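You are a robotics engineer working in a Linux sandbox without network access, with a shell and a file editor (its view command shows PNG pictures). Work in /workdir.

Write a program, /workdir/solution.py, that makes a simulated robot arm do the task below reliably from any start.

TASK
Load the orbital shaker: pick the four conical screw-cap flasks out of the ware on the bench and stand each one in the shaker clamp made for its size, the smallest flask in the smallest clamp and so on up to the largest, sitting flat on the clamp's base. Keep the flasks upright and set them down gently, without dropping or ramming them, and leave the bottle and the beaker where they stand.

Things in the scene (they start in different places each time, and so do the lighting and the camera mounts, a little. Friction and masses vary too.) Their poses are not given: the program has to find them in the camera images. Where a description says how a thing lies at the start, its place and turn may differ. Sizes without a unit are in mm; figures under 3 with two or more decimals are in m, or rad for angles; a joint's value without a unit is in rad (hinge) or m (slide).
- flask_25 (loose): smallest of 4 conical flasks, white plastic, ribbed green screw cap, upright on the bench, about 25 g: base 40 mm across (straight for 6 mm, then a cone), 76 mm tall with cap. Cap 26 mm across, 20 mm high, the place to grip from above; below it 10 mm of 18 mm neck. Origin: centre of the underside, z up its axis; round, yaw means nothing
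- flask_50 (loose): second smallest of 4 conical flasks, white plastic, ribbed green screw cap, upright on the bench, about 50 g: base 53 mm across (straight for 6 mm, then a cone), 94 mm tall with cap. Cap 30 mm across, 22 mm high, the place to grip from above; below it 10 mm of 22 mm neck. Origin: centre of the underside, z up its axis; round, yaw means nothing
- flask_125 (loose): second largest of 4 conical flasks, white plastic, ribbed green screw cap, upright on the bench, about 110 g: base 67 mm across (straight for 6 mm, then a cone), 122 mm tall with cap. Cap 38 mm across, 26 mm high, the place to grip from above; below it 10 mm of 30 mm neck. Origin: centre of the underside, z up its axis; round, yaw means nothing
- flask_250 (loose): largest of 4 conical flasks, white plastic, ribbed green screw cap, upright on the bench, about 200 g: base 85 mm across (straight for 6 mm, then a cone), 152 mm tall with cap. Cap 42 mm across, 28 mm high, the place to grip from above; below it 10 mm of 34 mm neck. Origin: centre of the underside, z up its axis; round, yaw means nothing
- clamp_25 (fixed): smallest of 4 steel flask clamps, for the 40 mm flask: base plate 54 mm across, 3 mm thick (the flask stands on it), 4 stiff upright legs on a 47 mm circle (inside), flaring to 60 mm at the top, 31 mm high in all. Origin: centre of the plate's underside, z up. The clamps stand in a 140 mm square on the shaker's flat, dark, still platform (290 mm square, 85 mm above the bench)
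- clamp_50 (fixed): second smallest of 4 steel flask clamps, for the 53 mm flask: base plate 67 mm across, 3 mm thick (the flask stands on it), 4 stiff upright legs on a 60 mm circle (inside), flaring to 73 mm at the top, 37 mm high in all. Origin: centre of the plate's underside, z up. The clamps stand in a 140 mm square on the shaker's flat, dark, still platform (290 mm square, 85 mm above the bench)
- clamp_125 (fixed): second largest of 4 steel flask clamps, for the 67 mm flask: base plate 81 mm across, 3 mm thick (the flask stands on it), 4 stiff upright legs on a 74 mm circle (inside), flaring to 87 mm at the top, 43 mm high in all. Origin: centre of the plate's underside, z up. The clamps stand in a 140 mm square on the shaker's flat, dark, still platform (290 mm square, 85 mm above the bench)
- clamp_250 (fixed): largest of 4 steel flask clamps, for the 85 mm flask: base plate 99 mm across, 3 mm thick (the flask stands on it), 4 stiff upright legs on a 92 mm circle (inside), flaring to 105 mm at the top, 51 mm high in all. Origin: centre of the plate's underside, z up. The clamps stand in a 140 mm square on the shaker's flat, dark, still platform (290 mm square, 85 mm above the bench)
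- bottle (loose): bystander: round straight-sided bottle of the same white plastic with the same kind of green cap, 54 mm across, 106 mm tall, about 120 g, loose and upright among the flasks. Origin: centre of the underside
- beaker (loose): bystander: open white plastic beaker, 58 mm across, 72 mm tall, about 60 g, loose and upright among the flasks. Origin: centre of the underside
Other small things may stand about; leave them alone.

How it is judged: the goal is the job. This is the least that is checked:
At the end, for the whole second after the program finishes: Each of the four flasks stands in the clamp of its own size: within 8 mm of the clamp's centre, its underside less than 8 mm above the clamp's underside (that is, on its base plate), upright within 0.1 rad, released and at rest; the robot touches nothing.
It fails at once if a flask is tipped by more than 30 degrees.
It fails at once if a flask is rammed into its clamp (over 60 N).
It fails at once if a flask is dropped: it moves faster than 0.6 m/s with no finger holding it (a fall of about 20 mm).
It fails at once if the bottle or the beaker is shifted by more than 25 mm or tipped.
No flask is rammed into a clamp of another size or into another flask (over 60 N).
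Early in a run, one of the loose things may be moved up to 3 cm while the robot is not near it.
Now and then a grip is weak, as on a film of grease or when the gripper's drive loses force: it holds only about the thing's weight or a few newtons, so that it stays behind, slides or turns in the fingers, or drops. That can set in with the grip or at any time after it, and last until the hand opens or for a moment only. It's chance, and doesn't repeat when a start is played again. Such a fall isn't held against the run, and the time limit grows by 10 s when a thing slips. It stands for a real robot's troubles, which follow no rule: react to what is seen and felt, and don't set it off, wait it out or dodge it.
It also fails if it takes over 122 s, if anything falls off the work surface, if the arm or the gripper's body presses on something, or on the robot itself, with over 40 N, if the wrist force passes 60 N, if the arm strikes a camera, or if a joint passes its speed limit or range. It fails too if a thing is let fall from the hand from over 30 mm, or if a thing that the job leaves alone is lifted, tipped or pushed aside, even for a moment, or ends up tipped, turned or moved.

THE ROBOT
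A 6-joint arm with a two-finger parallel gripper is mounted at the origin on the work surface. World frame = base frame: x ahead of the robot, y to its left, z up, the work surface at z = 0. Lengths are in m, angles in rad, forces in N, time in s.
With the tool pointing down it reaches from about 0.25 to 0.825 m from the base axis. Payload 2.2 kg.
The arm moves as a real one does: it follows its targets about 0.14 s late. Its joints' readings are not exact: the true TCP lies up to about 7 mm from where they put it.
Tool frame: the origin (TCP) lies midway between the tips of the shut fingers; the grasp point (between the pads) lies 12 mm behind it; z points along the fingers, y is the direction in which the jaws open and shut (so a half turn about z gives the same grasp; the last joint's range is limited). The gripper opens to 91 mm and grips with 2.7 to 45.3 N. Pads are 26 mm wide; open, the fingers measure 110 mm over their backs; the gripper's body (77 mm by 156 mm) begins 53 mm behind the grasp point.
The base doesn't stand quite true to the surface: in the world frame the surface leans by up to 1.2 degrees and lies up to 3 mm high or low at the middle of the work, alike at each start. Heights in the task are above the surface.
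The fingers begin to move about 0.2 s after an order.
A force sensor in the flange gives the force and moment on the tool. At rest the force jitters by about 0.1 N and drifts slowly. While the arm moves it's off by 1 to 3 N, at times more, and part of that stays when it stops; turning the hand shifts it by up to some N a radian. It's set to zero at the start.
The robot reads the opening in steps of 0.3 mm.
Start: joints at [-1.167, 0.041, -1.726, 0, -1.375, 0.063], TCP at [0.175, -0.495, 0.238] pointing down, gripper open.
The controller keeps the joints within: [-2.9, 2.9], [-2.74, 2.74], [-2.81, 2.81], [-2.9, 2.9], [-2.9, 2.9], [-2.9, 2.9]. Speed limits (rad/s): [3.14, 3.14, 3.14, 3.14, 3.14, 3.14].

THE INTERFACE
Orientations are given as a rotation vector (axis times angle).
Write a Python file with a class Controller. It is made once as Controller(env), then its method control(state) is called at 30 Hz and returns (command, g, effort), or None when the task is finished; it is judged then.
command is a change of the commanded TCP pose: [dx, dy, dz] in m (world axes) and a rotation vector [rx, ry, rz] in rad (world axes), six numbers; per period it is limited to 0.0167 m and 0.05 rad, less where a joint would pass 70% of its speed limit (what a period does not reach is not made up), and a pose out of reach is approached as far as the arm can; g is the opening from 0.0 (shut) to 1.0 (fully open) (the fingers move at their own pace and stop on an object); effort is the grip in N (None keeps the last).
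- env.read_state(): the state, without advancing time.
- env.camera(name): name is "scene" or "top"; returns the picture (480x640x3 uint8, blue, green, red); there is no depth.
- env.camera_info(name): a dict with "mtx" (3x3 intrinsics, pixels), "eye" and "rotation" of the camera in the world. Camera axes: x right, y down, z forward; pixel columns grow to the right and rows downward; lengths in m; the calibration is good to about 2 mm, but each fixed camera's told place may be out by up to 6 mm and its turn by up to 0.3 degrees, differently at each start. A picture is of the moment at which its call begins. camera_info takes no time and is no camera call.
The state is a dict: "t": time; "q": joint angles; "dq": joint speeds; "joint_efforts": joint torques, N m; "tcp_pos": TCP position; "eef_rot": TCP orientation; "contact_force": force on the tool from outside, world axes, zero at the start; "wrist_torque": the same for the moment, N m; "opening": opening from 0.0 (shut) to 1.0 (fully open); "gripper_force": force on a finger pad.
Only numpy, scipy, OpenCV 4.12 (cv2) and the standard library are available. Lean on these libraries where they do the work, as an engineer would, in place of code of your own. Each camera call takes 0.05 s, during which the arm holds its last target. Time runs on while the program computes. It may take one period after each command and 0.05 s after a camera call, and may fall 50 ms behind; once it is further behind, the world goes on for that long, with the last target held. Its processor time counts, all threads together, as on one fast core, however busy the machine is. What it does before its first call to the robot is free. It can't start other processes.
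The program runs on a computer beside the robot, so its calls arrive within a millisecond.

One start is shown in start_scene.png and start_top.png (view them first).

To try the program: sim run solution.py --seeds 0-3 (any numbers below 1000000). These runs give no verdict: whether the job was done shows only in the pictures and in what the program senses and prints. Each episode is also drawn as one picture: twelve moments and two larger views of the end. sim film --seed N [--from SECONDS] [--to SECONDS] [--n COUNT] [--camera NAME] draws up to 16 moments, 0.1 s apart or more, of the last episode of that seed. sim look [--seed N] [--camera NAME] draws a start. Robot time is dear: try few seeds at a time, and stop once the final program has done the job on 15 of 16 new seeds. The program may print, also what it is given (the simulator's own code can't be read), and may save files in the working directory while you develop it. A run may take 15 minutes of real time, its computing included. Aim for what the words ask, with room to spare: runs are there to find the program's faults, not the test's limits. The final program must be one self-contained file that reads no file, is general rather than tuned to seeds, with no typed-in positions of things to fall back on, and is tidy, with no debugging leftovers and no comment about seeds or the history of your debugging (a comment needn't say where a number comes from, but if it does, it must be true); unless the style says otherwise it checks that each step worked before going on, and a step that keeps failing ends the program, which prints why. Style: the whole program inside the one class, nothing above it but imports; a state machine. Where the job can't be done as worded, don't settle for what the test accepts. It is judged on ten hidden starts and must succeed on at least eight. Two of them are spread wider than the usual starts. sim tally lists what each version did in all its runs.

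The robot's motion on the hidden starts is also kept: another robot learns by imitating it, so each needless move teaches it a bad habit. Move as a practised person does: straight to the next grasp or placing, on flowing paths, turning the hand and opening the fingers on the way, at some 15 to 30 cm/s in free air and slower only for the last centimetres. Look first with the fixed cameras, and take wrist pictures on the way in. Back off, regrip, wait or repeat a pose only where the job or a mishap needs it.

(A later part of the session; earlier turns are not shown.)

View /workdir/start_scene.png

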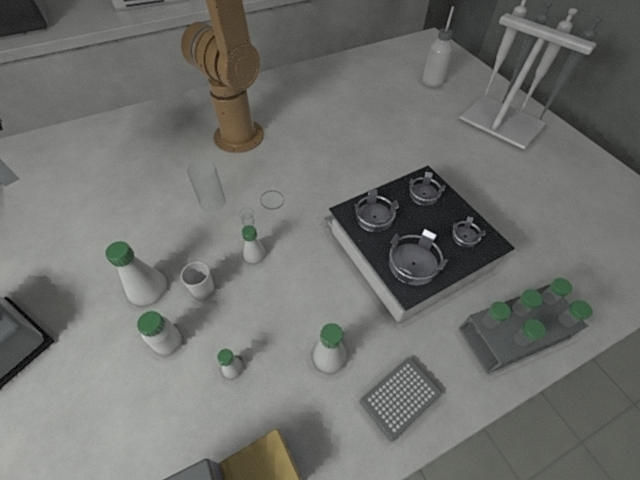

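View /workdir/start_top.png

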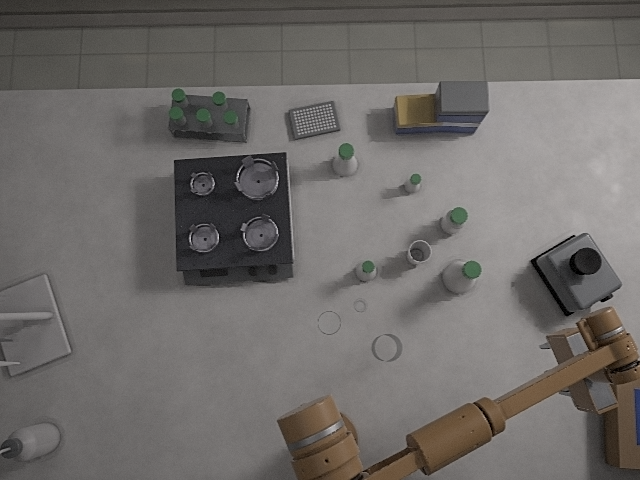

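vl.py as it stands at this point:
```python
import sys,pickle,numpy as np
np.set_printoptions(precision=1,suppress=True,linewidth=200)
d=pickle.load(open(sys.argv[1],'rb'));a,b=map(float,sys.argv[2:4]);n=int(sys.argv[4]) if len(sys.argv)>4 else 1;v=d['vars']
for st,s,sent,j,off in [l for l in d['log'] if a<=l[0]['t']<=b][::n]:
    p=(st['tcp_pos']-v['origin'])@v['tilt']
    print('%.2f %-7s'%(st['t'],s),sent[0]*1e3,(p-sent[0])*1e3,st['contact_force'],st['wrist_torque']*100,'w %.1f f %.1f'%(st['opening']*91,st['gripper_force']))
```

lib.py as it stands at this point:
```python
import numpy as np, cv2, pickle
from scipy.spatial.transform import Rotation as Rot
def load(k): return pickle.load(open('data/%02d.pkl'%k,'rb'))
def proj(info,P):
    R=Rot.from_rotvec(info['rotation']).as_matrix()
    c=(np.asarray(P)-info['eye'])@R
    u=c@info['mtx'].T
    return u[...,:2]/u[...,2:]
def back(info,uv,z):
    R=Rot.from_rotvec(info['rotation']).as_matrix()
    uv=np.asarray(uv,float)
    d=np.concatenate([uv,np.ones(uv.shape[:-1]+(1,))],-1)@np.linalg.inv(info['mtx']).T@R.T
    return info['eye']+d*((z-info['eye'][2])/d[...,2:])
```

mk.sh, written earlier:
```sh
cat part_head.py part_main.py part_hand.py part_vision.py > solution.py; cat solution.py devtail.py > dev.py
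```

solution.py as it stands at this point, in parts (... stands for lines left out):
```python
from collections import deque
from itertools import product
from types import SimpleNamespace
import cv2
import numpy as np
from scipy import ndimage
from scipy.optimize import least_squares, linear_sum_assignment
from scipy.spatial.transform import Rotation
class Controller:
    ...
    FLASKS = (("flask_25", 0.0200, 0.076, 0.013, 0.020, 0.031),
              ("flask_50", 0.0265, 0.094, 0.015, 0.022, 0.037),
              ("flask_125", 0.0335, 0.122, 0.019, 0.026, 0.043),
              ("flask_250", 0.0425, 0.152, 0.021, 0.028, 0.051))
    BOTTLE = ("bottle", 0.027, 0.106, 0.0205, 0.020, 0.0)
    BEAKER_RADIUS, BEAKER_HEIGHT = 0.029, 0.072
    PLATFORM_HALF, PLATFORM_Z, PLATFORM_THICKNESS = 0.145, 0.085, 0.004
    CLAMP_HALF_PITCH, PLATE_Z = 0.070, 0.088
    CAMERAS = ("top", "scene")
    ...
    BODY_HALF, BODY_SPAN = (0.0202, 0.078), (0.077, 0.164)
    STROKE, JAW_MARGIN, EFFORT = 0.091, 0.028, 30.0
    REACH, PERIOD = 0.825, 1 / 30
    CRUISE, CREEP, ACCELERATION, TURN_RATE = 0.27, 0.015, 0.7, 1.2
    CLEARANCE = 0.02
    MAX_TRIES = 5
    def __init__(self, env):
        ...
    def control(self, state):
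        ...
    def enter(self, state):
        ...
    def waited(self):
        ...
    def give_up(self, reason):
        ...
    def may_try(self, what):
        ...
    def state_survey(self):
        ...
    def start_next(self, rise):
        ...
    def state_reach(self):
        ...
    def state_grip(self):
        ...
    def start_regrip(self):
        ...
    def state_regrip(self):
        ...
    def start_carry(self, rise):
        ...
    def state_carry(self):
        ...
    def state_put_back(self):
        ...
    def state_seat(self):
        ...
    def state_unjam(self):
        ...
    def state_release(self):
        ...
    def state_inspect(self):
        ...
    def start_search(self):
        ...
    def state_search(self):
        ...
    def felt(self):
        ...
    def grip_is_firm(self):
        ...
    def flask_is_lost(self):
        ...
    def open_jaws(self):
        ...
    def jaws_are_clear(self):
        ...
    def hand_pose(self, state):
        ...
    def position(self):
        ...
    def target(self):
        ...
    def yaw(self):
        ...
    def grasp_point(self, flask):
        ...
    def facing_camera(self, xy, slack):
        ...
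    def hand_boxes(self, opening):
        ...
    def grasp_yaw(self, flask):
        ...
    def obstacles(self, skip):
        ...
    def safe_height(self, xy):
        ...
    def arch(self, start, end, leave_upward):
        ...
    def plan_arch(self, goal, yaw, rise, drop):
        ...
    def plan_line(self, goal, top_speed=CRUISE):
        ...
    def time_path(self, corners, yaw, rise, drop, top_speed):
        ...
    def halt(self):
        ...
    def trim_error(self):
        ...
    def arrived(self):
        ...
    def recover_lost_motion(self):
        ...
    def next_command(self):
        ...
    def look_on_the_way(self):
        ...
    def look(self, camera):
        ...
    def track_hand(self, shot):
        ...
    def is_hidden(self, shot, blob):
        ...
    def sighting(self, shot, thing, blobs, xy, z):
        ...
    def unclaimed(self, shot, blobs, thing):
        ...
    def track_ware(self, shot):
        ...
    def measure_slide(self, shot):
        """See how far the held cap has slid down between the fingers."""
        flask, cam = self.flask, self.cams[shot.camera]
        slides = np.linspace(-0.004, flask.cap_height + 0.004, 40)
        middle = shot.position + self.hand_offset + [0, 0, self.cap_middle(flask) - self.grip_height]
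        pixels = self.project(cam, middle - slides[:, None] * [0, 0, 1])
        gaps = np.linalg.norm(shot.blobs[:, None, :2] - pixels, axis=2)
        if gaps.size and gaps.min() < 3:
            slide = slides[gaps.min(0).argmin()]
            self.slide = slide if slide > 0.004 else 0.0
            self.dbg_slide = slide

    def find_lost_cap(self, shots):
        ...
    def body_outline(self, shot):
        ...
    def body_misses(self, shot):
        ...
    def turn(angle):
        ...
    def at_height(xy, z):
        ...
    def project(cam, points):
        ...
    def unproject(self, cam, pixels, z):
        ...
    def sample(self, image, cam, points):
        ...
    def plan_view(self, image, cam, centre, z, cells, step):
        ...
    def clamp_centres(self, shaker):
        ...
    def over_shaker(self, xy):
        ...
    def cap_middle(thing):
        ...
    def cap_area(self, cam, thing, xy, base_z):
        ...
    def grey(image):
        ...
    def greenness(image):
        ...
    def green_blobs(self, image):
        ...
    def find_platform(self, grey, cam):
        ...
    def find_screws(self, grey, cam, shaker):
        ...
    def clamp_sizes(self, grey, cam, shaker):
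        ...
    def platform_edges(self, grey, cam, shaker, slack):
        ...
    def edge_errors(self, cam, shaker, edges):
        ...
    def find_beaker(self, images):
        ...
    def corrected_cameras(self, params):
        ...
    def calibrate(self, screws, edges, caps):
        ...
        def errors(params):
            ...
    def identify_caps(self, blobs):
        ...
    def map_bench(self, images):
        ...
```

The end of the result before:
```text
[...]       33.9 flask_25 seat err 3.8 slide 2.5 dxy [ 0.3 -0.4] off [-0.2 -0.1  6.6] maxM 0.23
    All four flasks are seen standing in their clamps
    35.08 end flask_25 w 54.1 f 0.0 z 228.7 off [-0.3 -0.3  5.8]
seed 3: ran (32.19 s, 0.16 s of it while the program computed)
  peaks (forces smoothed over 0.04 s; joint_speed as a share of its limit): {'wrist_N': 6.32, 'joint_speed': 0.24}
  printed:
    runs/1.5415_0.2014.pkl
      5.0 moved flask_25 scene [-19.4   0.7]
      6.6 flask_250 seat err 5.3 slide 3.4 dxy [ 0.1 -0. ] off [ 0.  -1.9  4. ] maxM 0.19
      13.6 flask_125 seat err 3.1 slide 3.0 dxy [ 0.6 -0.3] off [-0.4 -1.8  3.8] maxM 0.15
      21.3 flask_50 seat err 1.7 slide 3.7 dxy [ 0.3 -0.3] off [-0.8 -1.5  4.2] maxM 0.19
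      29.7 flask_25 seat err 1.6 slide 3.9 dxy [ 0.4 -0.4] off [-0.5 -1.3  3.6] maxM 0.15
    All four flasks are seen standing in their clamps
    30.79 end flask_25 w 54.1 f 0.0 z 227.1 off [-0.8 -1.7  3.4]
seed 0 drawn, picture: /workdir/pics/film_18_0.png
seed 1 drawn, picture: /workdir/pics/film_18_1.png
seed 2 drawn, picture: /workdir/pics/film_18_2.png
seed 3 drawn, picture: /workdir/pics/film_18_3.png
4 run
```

```bash
cd /workdir; python vl.py runs/1.5356_0.1761.pkl 6.2 7.4; cat > v3.py <<'E'
from lib import *
import sys
exec(open('solution.py').read())
np.set_printoptions(precision=1,suppress=True,linewidth=200)
T=[]
for fn in sys.argv[1:]:
  d=pickle.load(open(fn,'rb'));c=Controller.__new__(Controller);vars(c).update(d['vars']);print(fn)
  tl=np.array([l[0]['t'] for l in d['log']])
  for n,s,f,st,im in d['pics'][2:]:
    off=d['log'][np.searchsorted(tl,st['t']+.001,'right')-1][4];p,R=c.hand_pose(st)
    if f in('flask_250','flask_25'):print('%.2f'%st['t'],n,s,f,p*1e3,off*1e3)
    if n=='scene' and s=='release':
        fl=[x for x in c.flasks if x.name==f][0];cam=c.cams[n];p=p+off
        u=c.project(cam,p+[0,0,.02]);x=cv2.convertScaleAbs(cv2.resize(cv2.getRectSubPix(im,(80,120),tuple(u)),None,fx=6,fy=6,interpolation=cv2.INTER_CUBIC),alpha=1.6)
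        def dot(q,col):cv2.circle(x,tuple(np.round((q-u)*6+[239.5,359.5]).astype(int).tolist()),2,col,-1)
        for q in c.project(cam,p+c.hand_boxes(st['opening']*.091)[:2].reshape(-1,3)@R.T):dot(q,(0,0,255))
        c.hand_offset=off
        for q in c.project(cam,c.body_outline(SimpleNamespace(camera=n,position=p-off,rotation=R))[0]):dot(q,(255,0,0))
        a=np.linspace(0,6.3,30)
        for z in (fl.height,fl.height-fl.cap_height):
            for q in c.project(cam,c.at_height(fl.clamp+fl.cap_radius*np.c_[np.cos(a),np.sin(a)],.088+z)):dot(q,(0,255,255))
        T.append(x)
cv2.imwrite('m1.png',np.vstack([np.hstack(T[a:a+4]) for a in range(0,len(T),4)]))
E
python v3.py runs/1.5142_0.1948.pkl runs/1.5356_0.1761.pkl
```

View /workdir/m1.png

```text
6.22 seat    [481.7 373.  239.8] [ 1.5  0.6 27.8] [ 1.3  3.2 -1.4] [ 1.8 -0.3  3.9] w 41.3 f 30.0
6.25 seat    [481.7 373.  237.1] [ 1.4  0.6 25.1] [ 1.4  3.2 -1.7] [3.4 0.2 4.6] w 41.3 f 30.0
6.28 seat    [481.7 373.  234.6] [ 1.2  0.6 22.6] [ 1.7  2.1 -2.7] [ 4.  -0.1  3.5] w 41.3 f 30.0
6.32 seat    [481.7 373.  232.3] [ 1.1  0.6 20.3] [ 1.   2.2 -3.3] [ 3.6 -1.6  4. ] w 41.3 f 30.0
6.35 seat    [481.7 373.  230.3] [ 0.9  0.5 18.2] [ 0.8  2.  -3.2] [ 3.8 -0.1  4.4] w 41.3 f 30.0
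6.38 seat    [481.7 373.  228.5] [ 0.7  0.4 16.3] [ 0.8  2.4 -2.8] [ 3.1 -1.1  3.5] w 41.3 f 30.0
6.42 seat    [481.7 373.  226.8] [ 0.6  0.4 14.7] [ 1.6  2.6 -2. ] [ 3.8 -1.1  4.1] w 41.3 f 30.0
6.45 seat    [481.7 373.  225.3] [ 0.5  0.3 13.2] [ 2.  2. -3.] [ 3.3 -0.4  4.5] w 41.3 f 30.0
6.48 seat    [481.7 373.  223.9] [ 0.4  0.3 11.9] [ 1.7  1.8 -3.1] [ 3.4 -1.   4.2] w 41.3 f 30.0
6.52 seat    [481.7 373.  222.7] [ 0.3  0.3 10.7] [ 1.3  1.7 -2.4] [ 3.3 -0.8  4. ] w 41.3 f 30.0
6.55 seat    [481.7 373.  221.6] [0.2 0.2 9.7] [ 1.3  3.2 -1.9] [ 5.2 -0.2  4.2] w 41.3 f 30.0
6.58 seat    [481.7 373.  220.6] [0.2 0.1 8.8] [ 1.   2.2 -1.9] [ 4.3 -0.4  3.9] w 41.3 f 30.0
6.62 seat    [481.7 373.  219.6] [0.3 0.  8. ] [ 1.3  2.3 -2.3] [ 1.  -0.2  4.7] w 41.3 f 26.0
6.65 seat    [481.7 373.  218.8] [0.2 0.  7.3] [ 1.7  2.1 -3.2] [11.5 -7.9  4.7] w 41.3 f 30.0
6.68 seat    [481.7 373.  218. ] [0.2 0.  6.6] [ 0.7  1.5 -2.1] [ 3.6 -0.5  3.7] w 41.3 f 30.0
6.72 seat    [481.7 373.  217.4] [ 0.1 -0.   6. ] [ 0.8  1.2 -2.1] [ 3.9 -0.8  4.7] w 41.3 f 30.0
6.75 seat    [481.7 373.  216.8] [ 0.1 -0.   5.4] [ 1.7  2.1 -2. ] [ 3.3 -1.1  3.3] w 41.3 f 30.0
6.78 seat    [481.7 373.  216.2] [ 0.1 -0.   5. ] [ 1.   2.3 -2.5] [ 4.3 -0.7  4.8] w 41.3 f 30.0
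6.82 seat    [481.7 373.  215.9] [ 0.  -0.   4.4] [ 1.6  2.4 -3. ] [ 4.6 -0.9  4.7] w 41.3 f 30.0
6.85 seat    [481.7 373.  215.8] [ 0.  -0.   3.7] [ 1.5  2.6 -2.6] [ 3.8 -0.6  4.1] w 41.3 f 30.0
6.88 seat    [481.7 373.  215.5] [ 0.  -0.   3.3] [ 1.7  2.4 -2.4] [ 4.5 -1.2  4.5] w 41.3 f 30.0
6.92 seat    [481.7 373.  215.2] [-0. -0.  3.] [ 1.   2.5 -2.6] [ 4.5 -1.2  4.6] w 41.3 f 30.0
6.95 seat    [481.7 373.  214.8] [-0.  -0.1  2.8] [0.9 2.2 0.7] [-2.8 -2.8  3.5] w 41.3 f 30.0
6.98 release [481.7 373.  217.1] [ 0.1 -0.   0.5] [1.5 1.  2.1] [-14.6   1.1   4.5] w 41.3 f 30.0
7.02 release [481.9 373.1 217.1] [0.  0.  0.5] [1.6 1.5 1.2] [-4.5  5.1  5. ] w 41.3 f 30.0
7.15 release [481.9 373.2 217.1] [0.  0.  0.5] [1.5 1.6 0.8] [-0.5  4.5  5.1] w 41.3 f 30.0
7.18 release [482.  373.2 217. ] [-0.1 -0.   0.5] [1.3 1.5 0.6] [-0.5  5.2  4.9] w 41.3 f 30.0
7.22 release [482.1 373.3 217. ] [-0.1 -0.1  0.5] [ 1.6  1.8 -0.1] [-7.2 -0.8  5.1] w 42.6 f 0.3
7.25 release [482.1 373.3 217. ] [-0.1 -0.   0.6] [1.4 2.2 0.3] [ 4.4 -0.4  4. ] w 45.1 f 0.0
7.28 release [482.1 373.3 217. ] [-0.2 -0.1  0.5] [1.8 1.8 0.2] [ 2.6 -0.8  4.4] w 47.9 f 0.0
7.32 release [482.1 373.3 217. ] [-0.2 -0.1  0.6] [1.5 1.9 0.6] [ 3.9 -1.4  4.1] w 51.3 f 0.0
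7.35 reach   [482.1 373.3 217.8] [-0.2 -0.1 -0.3] [1.2 1.8 0.3] [ 3.  -1.5  4. ] w 55.1 f 0.0
7.38 reach   [482.1 373.3 218.6] [-0.2 -0.1 -1.1] [1.4 2.1 0.5] [ 3.2 -1.7  4.5] w 58.5 f 0.0
runs/1.5142_0.1948.pkl
0.99 top reach flask_250 [ 271.  -416.6  226.9] [-1.7 -2.   1.1]
1.27 scene reach flask_250 [ 326.9 -366.7  219.8] [-1.8 -0.2  3.5]
1.69 scene reach flask_250 [ 408.2 -290.8  196.1] [-2.2 -0.6  3.1]
4.44 scene carry flask_250 [462.5 -62.  292.6] [-0.8 -1.4  4.2]
4.69 top carry flask_250 [469.8  -0.7 306.1] [ 0.9 -2.   5.3]
5.01 scene carry flask_250 [476.7  77.6 305.2] [ 1.1 -1.9  5.9]
6.49 top release flask_250 [481.3  93.8 213. ] [ 0.5 -1.8  6.2]
6.54 scene release flask_250 [481.4  93.7 213. ] [ 0.5 -1.8  6.2]
24.12 top reach flask_25 [ 594.7 -101.9  176.8] [ 0.1 -1.4  4.7]
24.44 scene reach flask_25 [ 580.  -182.3  162.2] [-0.1 -0.9  5.6]
24.82 scene reach flask_25 [ 556.4 -279.3  125.6] [-0.6 -0.5  5.7]
27.54 scene carry flask_25 [ 591.1 -100.1  214.9] [-0.  -1.8  4.9]
27.79 top carry flask_25 [599.3 -38.  224.4] [ 0.1 -1.8  5. ]
28.11 scene carry flask_25 [611.8  41.3 224.5] [ 0.8 -1.6  5. ]
29.93 top release flask_25 [617.5  59.3 142.6] [ 0.6 -1.7  5.4]
29.98 scene release flask_25 [617.5  59.3 142.6] [ 0.6 -1.7  5.4]
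31.02 top inspect flask_25 [617.4  58.5 222.2] [ 0.9 -1.8  5. ]
31.07 scene inspect flask_25 [617.5  58.6 224.5] [ 0.9 -1.8  5. ]
runs/1.5356_0.1761.pkl
1.12 top reach flask_250 [ 276.4 -370.3  230. ] [-5.1  1.5  0.2]
1.43 scene reach flask_250 [ 330.5 -305.   220.5] [-5.8  0.4 -0.5]
1.82 scene reach flask_250 [ 394.9 -223.4  204.6] [-6.5  0.8 -0.9]
5.37 scene carry flask_250 [464.7 217.8 331.4] [-4.8  3.3  1.5]
5.62 top carry flask_250 [471.4 278.1 328.7] [-2.7  0.2  3.3]
5.90 scene carry flask_250 [478.5 349.9 312.4] [-2.6  0.4  3.3]
7.02 top release flask_250 [481.9 373.1 217.6] [-3.   0.1  3.5]
7.07 scene release flask_250 [481.9 373.2 217.6] [-3.   0.1  3.5]
25.88 top reach flask_25 [548.3 -37.  183.6] [-5.2  0.9  1.5]
26.20 scene reach flask_25 [ 557.3 -117.3  163.1] [-4.8  0.9  1. ]
26.58 scene reach flask_25 [ 569.6 -216.2  132.2] [-4.4  0.4  1.2]
29.77 scene carry flask_25 [444.1  57.2 229.2] [-5.9  1.9  1.1]
30.02 top carry flask_25 [420.2 114.7 229.2] [-4.7  1.2  2. ]
30.33 scene carry flask_25 [386.9 187.9 220.2] [-5.   1.1  2.4]
31.55 top release flask_25 [379.1 204.4 143.8] [-4.9  0.5  2.6]
31.60 scene release flask_25 [379.3 204.5 143.8] [-4.9  0.5  2.6]
32.68 top inspect flask_25 [378.5 204.2 224.8] [-4.6  0.2  2.9]
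32.73 scene inspect flask_25 [378.5 204.3 226.3] [-4.6  0.2  2.9]
```

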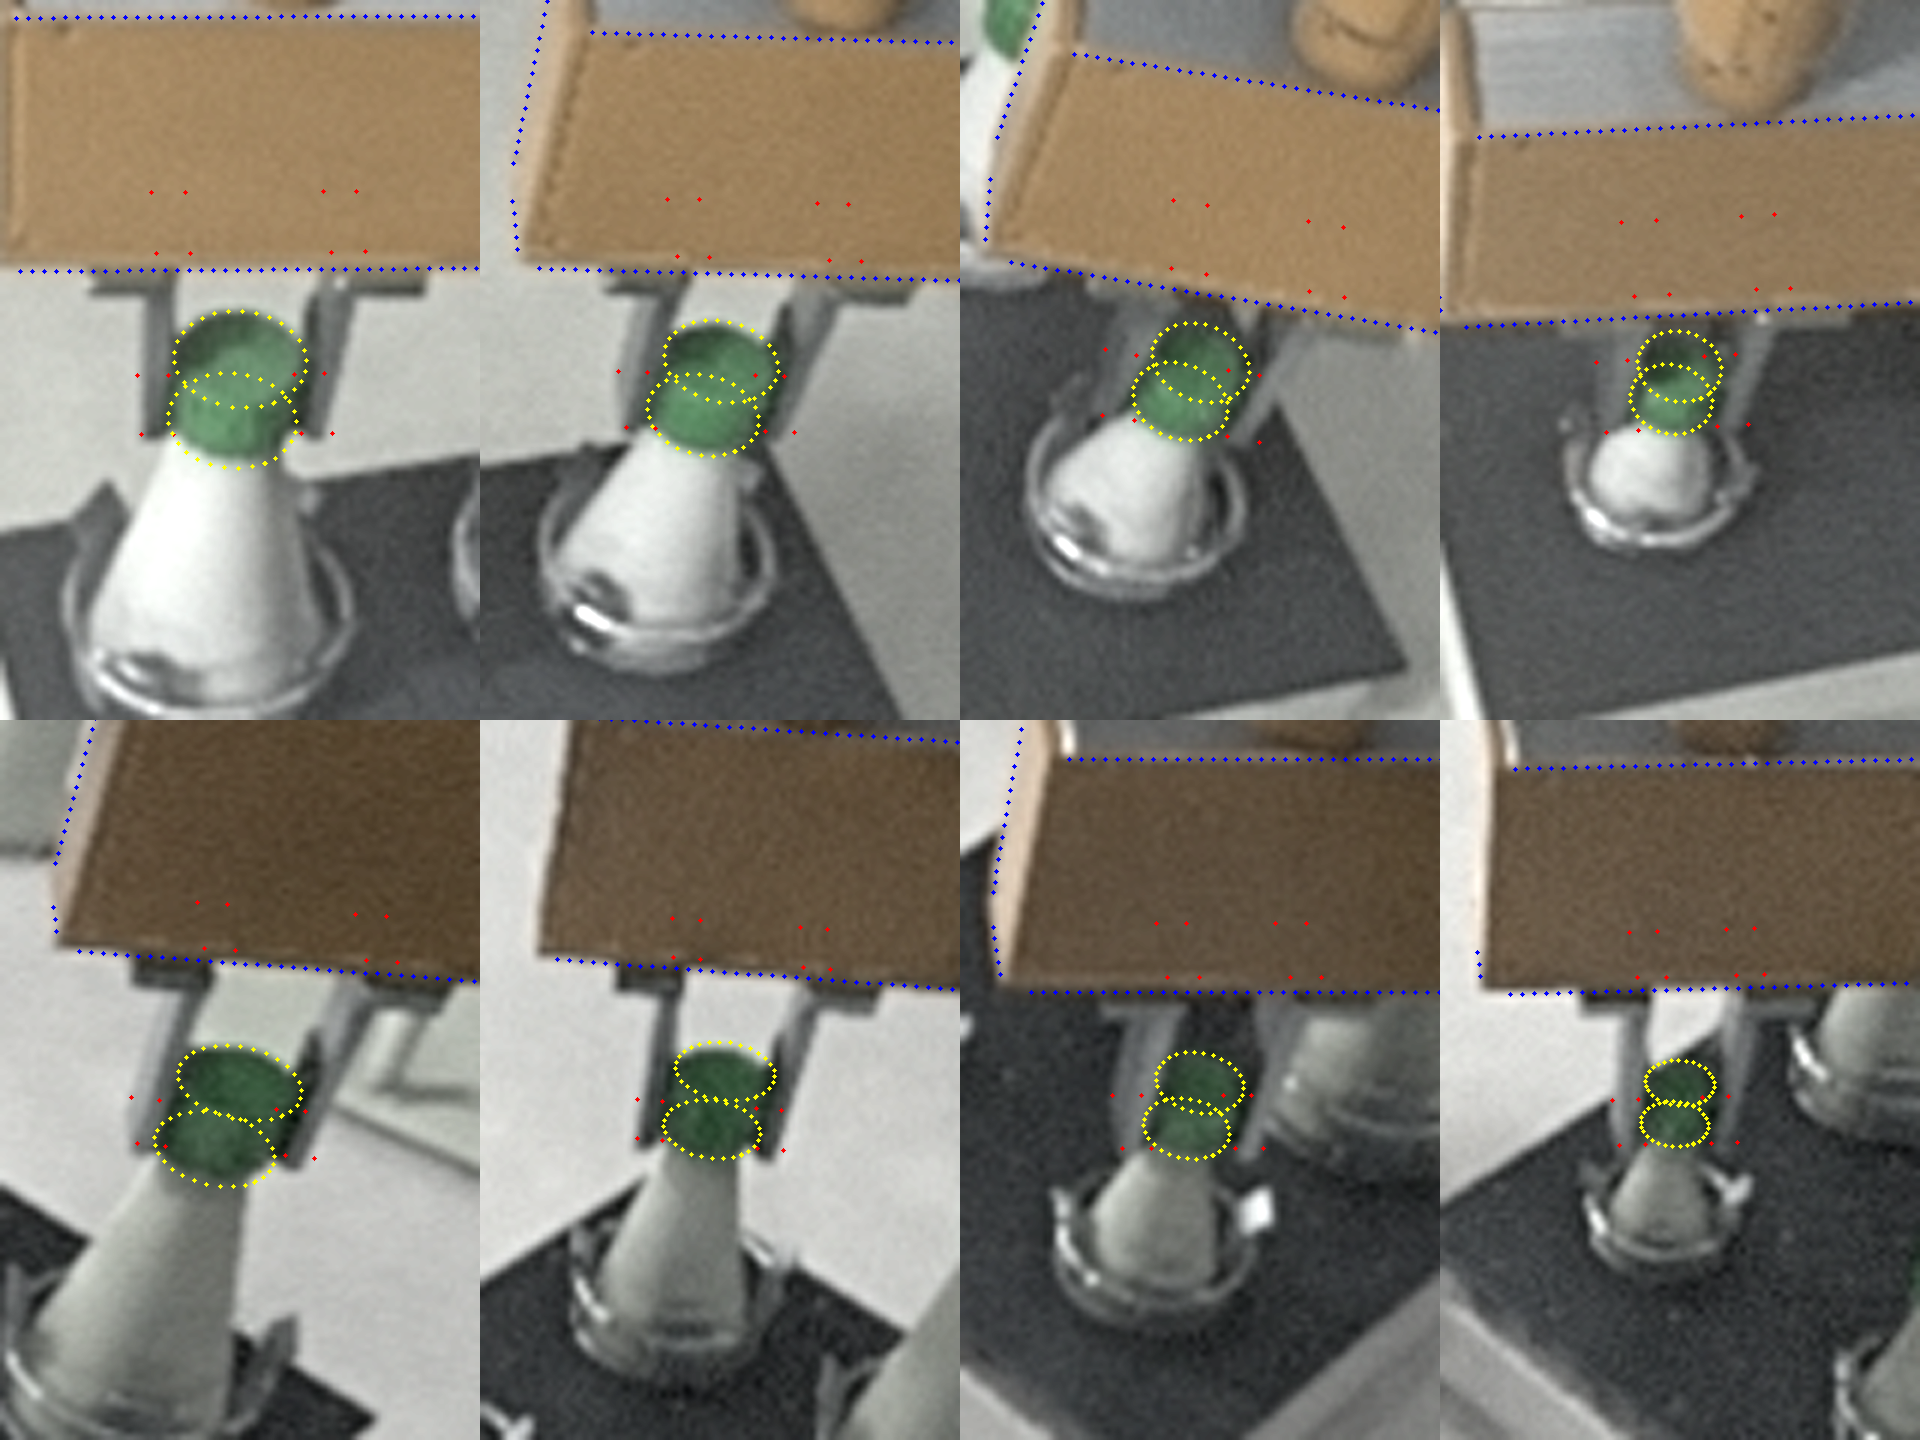

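```bash
cd /workdir; sed -i 's/self.slide = slide if slide > 0.004 else 0.0/self.slide = max(slide - 0.003, 0.0)/' part_main.py; sh mk.sh; cat > vp.py <<'E'
import sys,pickle,numpy as np,cv2
d=pickle.load(open(sys.argv[1],'rb'));v=d['vars'];L=d['log']
t=np.array([l[0]['t'] for l in L]);p=np.array([(l[0]['tcp_pos']-v['origin'])@v['tilt'] for l in L])
s=np.linalg.norm(np.diff(p,axis=0),axis=1)/np.diff(t)
im=np.full((1000,1900,3),255,'u1');X=lambda t:t/L[-1][0]['t']*1880
def pl(x,y,c):cv2.polylines(im,[np.c_[x,y].astype('i4')],False,c,1,cv2.LINE_AA)
for k in (0,.1,.2,.3):pl([0,1900],[400-k*1000]*2,(200,200,200))
pl(X(t[1:]),400-s*1000,(0,0,255));pl(X(t),400-p[:,2]*1000,(255,0,0));pl(X(t),400-np.array([l[0]['gripper_force'] for l in L]),(0,150,0))
pl(900+p[:,1]*1500,1000-p[:,2]*1500,(0,0,0))
cv2.imwrite('m2.png',im)
E
python vp.py runs/1.5425_0.1873.pkl; sim run dev.py --seeds 4-11 | grep -v drawn
```

View /workdir/m2.png

```text
seed 4: ran (31.25 s, 0.15 s of it while the program computed)
  peaks (forces smoothed over 0.04 s; joint_speed as a share of its limit): {'wrist_N': 7.19, 'joint_speed': 0.25}
  printed:
    runs/1.5368_0.1787.pkl
      5.4 moved flask_25 scene [-8.1 15.7]
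      7.2 flask_250 seat err 4.2 slide 5.2 dxy [0.3 0.2] off [-2.3 -0.2  3.8] maxM 0.18
      13.2 flask_125 seat err 0.3 slide 3.8 dxy [ 0.2 -0.3] off [-3.3 -0.1  3.9] maxM 0.27
      20.2 flask_50 seat err 2.4 slide 6.8 dxy [ 0.2 -0.3] off [-3.1 -0.4  5.5] maxM 0.36
      28.7 flask_25 seat err 3.3 slide 5.3 dxy [ 0.3 -0.3] off [-2.8 -1.3  5.4] maxM 0.22
    All four flasks are seen standing in their clamps
    29.85 end flask_25 w 54.1 f 0.0 z 228.6 off [-2.6 -1.8  5.7]
seed 5: ran (34.99 s, 0.16 s of it while the program computed)
  peaks (forces smoothed over 0.04 s; joint_speed as a share of its limit): {'wrist_N': 6.36, 'joint_speed': 0.23}
  printed:
    runs/1.5254_0.1880.pkl
      5.2 moved flask_50 scene [ 17.9 -14.5]
      7.2 flask_250 seat err -0.1 slide 2.5 dxy [0.4 3.3] off [-0.5 -0.3  3.3] maxM 0.60
      15.5 flask_125 seat err 3.5 slide 3.0 dxy [0.8 0.6] off [ 0.2 -2.2  5.5] maxM 0.39
      24.5 flask_50 seat err 1.7 slide 2.2 dxy [0. 0.] off [ 0.6 -3.5  5.1] maxM 0.37
      32.5 flask_25 seat err 0.9 slide 2.5 dxy [ 0.2 -0.2] off [ 1.  -3.7  4.9] maxM 0.25
    All four flasks are seen standing in their clamps
    33.59 end flask_25 w 54.1 f 0.0 z 226.6 off [ 0.5 -3.9  4.6]
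seed 6: ran (32.92 s, 0.15 s of it while the program computed)
  peaks (forces smoothed over 0.04 s; joint_speed as a share of its limit): {'wrist_N': 6.34, 'joint_speed': 0.28}
  printed:
    runs/1.5283_0.2149.pkl
      4.8 moved flask_25 scene [-17.5  -9.3]
      6.5 flask_250 seat err 2.6 slide 0.6 dxy [ 0.2 -0.1] off [ 0.8 -2.   5.7] maxM 0.14
      14.7 flask_125 seat err 3.0 slide 2.1 dxy [ 0.3 -0.4] off [ 0.6 -0.6  4.8] maxM 0.30
      22.8 flask_50 seat err 2.9 slide 2.9 dxy [ 0.5 -0.3] off [0.3 0.1 4.4] maxM 0.18
      30.4 flask_25 seat err 4.4 slide 2.5 dxy [ 0.2 -0.3] off [ 1.  -3.   6.3] maxM 0.22
    All four flasks are seen standing in their clamps
    31.52 end flask_25 w 54.1 f 0.0 z 229.9 off [ 0.6 -3.1  6.3]
seed 7: ran (37.01 s, 0.16 s of it while the program computed)
  peaks (forces smoothed over 0.04 s; joint_speed as a share of its limit): {'wrist_N': 52.26, 'joint_speed': 0.27}
  printed:
    runs/1.5185_0.1754.pkl
    The hand bumped into something on the way to flask_250
    2.77 search flask_250 w 70.1 f 16.3 z 153.3 off [-3.2  1.4  3.3]
      9.4 flask_250 seat err 5.9 slide 8.0 dxy [-0.4 -0.1] off [-2.9  1.6  2.7] maxM 0.62
      16.9 flask_125 seat err 6.3 slide 5.6 dxy [ 0.2 -0.4] off [-1.  -0.3  3.6] maxM 0.22
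      26.5 flask_50 seat err 6.3 slide 8.3 dxy [ 0.4 -0.4] off [-1.4 -0.5  4.3] maxM 0.19
      34.5 flask_25 seat err 5.8 slide 7.5 dxy [ 0.3 -0.3] off [-1.  -0.9  5.3] maxM 0.21
    All four flasks are seen standing in their clamps
    35.61 end flask_25 w 54.1 f 0.0 z 230.5 off [-1.  -1.2  5.4]
seed 8: ran (31.85 s, 0.15 s of it while the program computed)
  peaks (forces smoothed over 0.04 s; joint_speed as a share of its limit): {'wrist_N': 8.72, 'joint_speed': 0.25}
  printed:
    runs/1.5323_0.2075.pkl
      1.2 moved flask_25 top [17.3  4.4]
      6.7 flask_250 seat err 1.7 slide 1.5 dxy [0.1 0. ] off [ 1.9 -4.8  4. ] maxM 0.15
      13.5 flask_125 seat err 0.9 slide 0.4 dxy [ 0.3 -0.2] off [ 2.2 -4.8  3.8] maxM 0.20
      22.1 flask_50 seat err 1.8 slide 4.5 dxy [ 0.3 -0.3] off [ 1.3 -4.2  4.5] maxM 0.21
      29.3 flask_25 seat err 1.2 slide 3.2 dxy [ 0.2 -0.3] off [ 1.5 -4.4  4.3] maxM 0.19
    All four flasks are seen standing in their clamps
    30.45 end flask_25 w 54.1 f 0.0 z 226.4 off [ 1.5 -3.9  4. ]
seed 9: ran (33.04 s, 0.14 s of it while the program computed)
  peaks (forces smoothed over 0.04 s; joint_speed as a share of its limit): {'wrist_N': 5.53, 'joint_speed': 0.31}
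  printed:
    runs/1.5398_0.1874.pkl
      2.2 moved flask_50 scene [-13.3  19.7]
      7.1 flask_250 seat err 2.1 slide 4.3 dxy [ 0.4 -0.5] off [-0.6 -0.3  4.9] maxM 0.12
      15.0 flask_125 seat err 0.3 slide 5.6 dxy [ 0.3 -0.4] off [-0.8 -0.6  4.9] maxM 0.23
      22.4 flask_50 seat err 1.9 slide 2.2 dxy [ 0.4 -0.3] off [-0.7  0.2  6.2] maxM 0.22
      30.5 flask_25 seat err 1.4 slide 3.9 dxy [ 0.3 -0.3] off [-0.5 -0.8  6.4] maxM 0.18
    All four flasks are seen standing in their clamps
    31.64 end flask_25 w 54.1 f 0.0 z 226.6 off [-0.2 -0.7  5.8]
seed 10: ran (2.59 s, 0.66 s of it while the program computed)
  peaks (forces smoothed over 0.04 s; joint_speed as a share of its limit): {'wrist_N': 0.01, 'joint_speed': 0.0}
  printed:
    runs/1.5446_0.2138.pkl
    Stopped: the cameras disagree about the shaker
    1.05 end  w 91.1 f 0.0 z 238.6 off [0. 0. 0.]
seed 11: ran (33.06 s, 0.16 s of it while the program computed)
  peaks (forces smoothed over 0.04 s; joint_speed as a share of its limit): {'wrist_N': 4.94, 'joint_speed': 0.27}
  printed:
    runs/1.5457_0.1839.pkl
      1.8 moved flask_25 scene [  7.1 -20.3]
      7.6 flask_250 seat err 9.0 slide 9.8 dxy [0.2 0.2] off [-6.7 -2.5  1.2] maxM 0.19
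      15.5 flask_125 seat err 4.1 slide 5.6 dxy [ 0.4 -0.4] off [-4.9 -5.6  4.7] maxM 0.15
      23.3 flask_50 seat err 6.0 slide 4.5 dxy [ 0.3 -0.4] off [-6.  -4.9  5.3] maxM 0.15
      30.5 flask_25 seat err 1.4 slide 1.0 dxy [ 0.4 -0.4] off [-5.7 -4.3  3.1] maxM 0.25
    All four flasks are seen standing in their clamps
    31.66 end flask_25 w 54.1 f 0.0 z 226.0 off [-5.2 -3.3  2.8]
8 run
```

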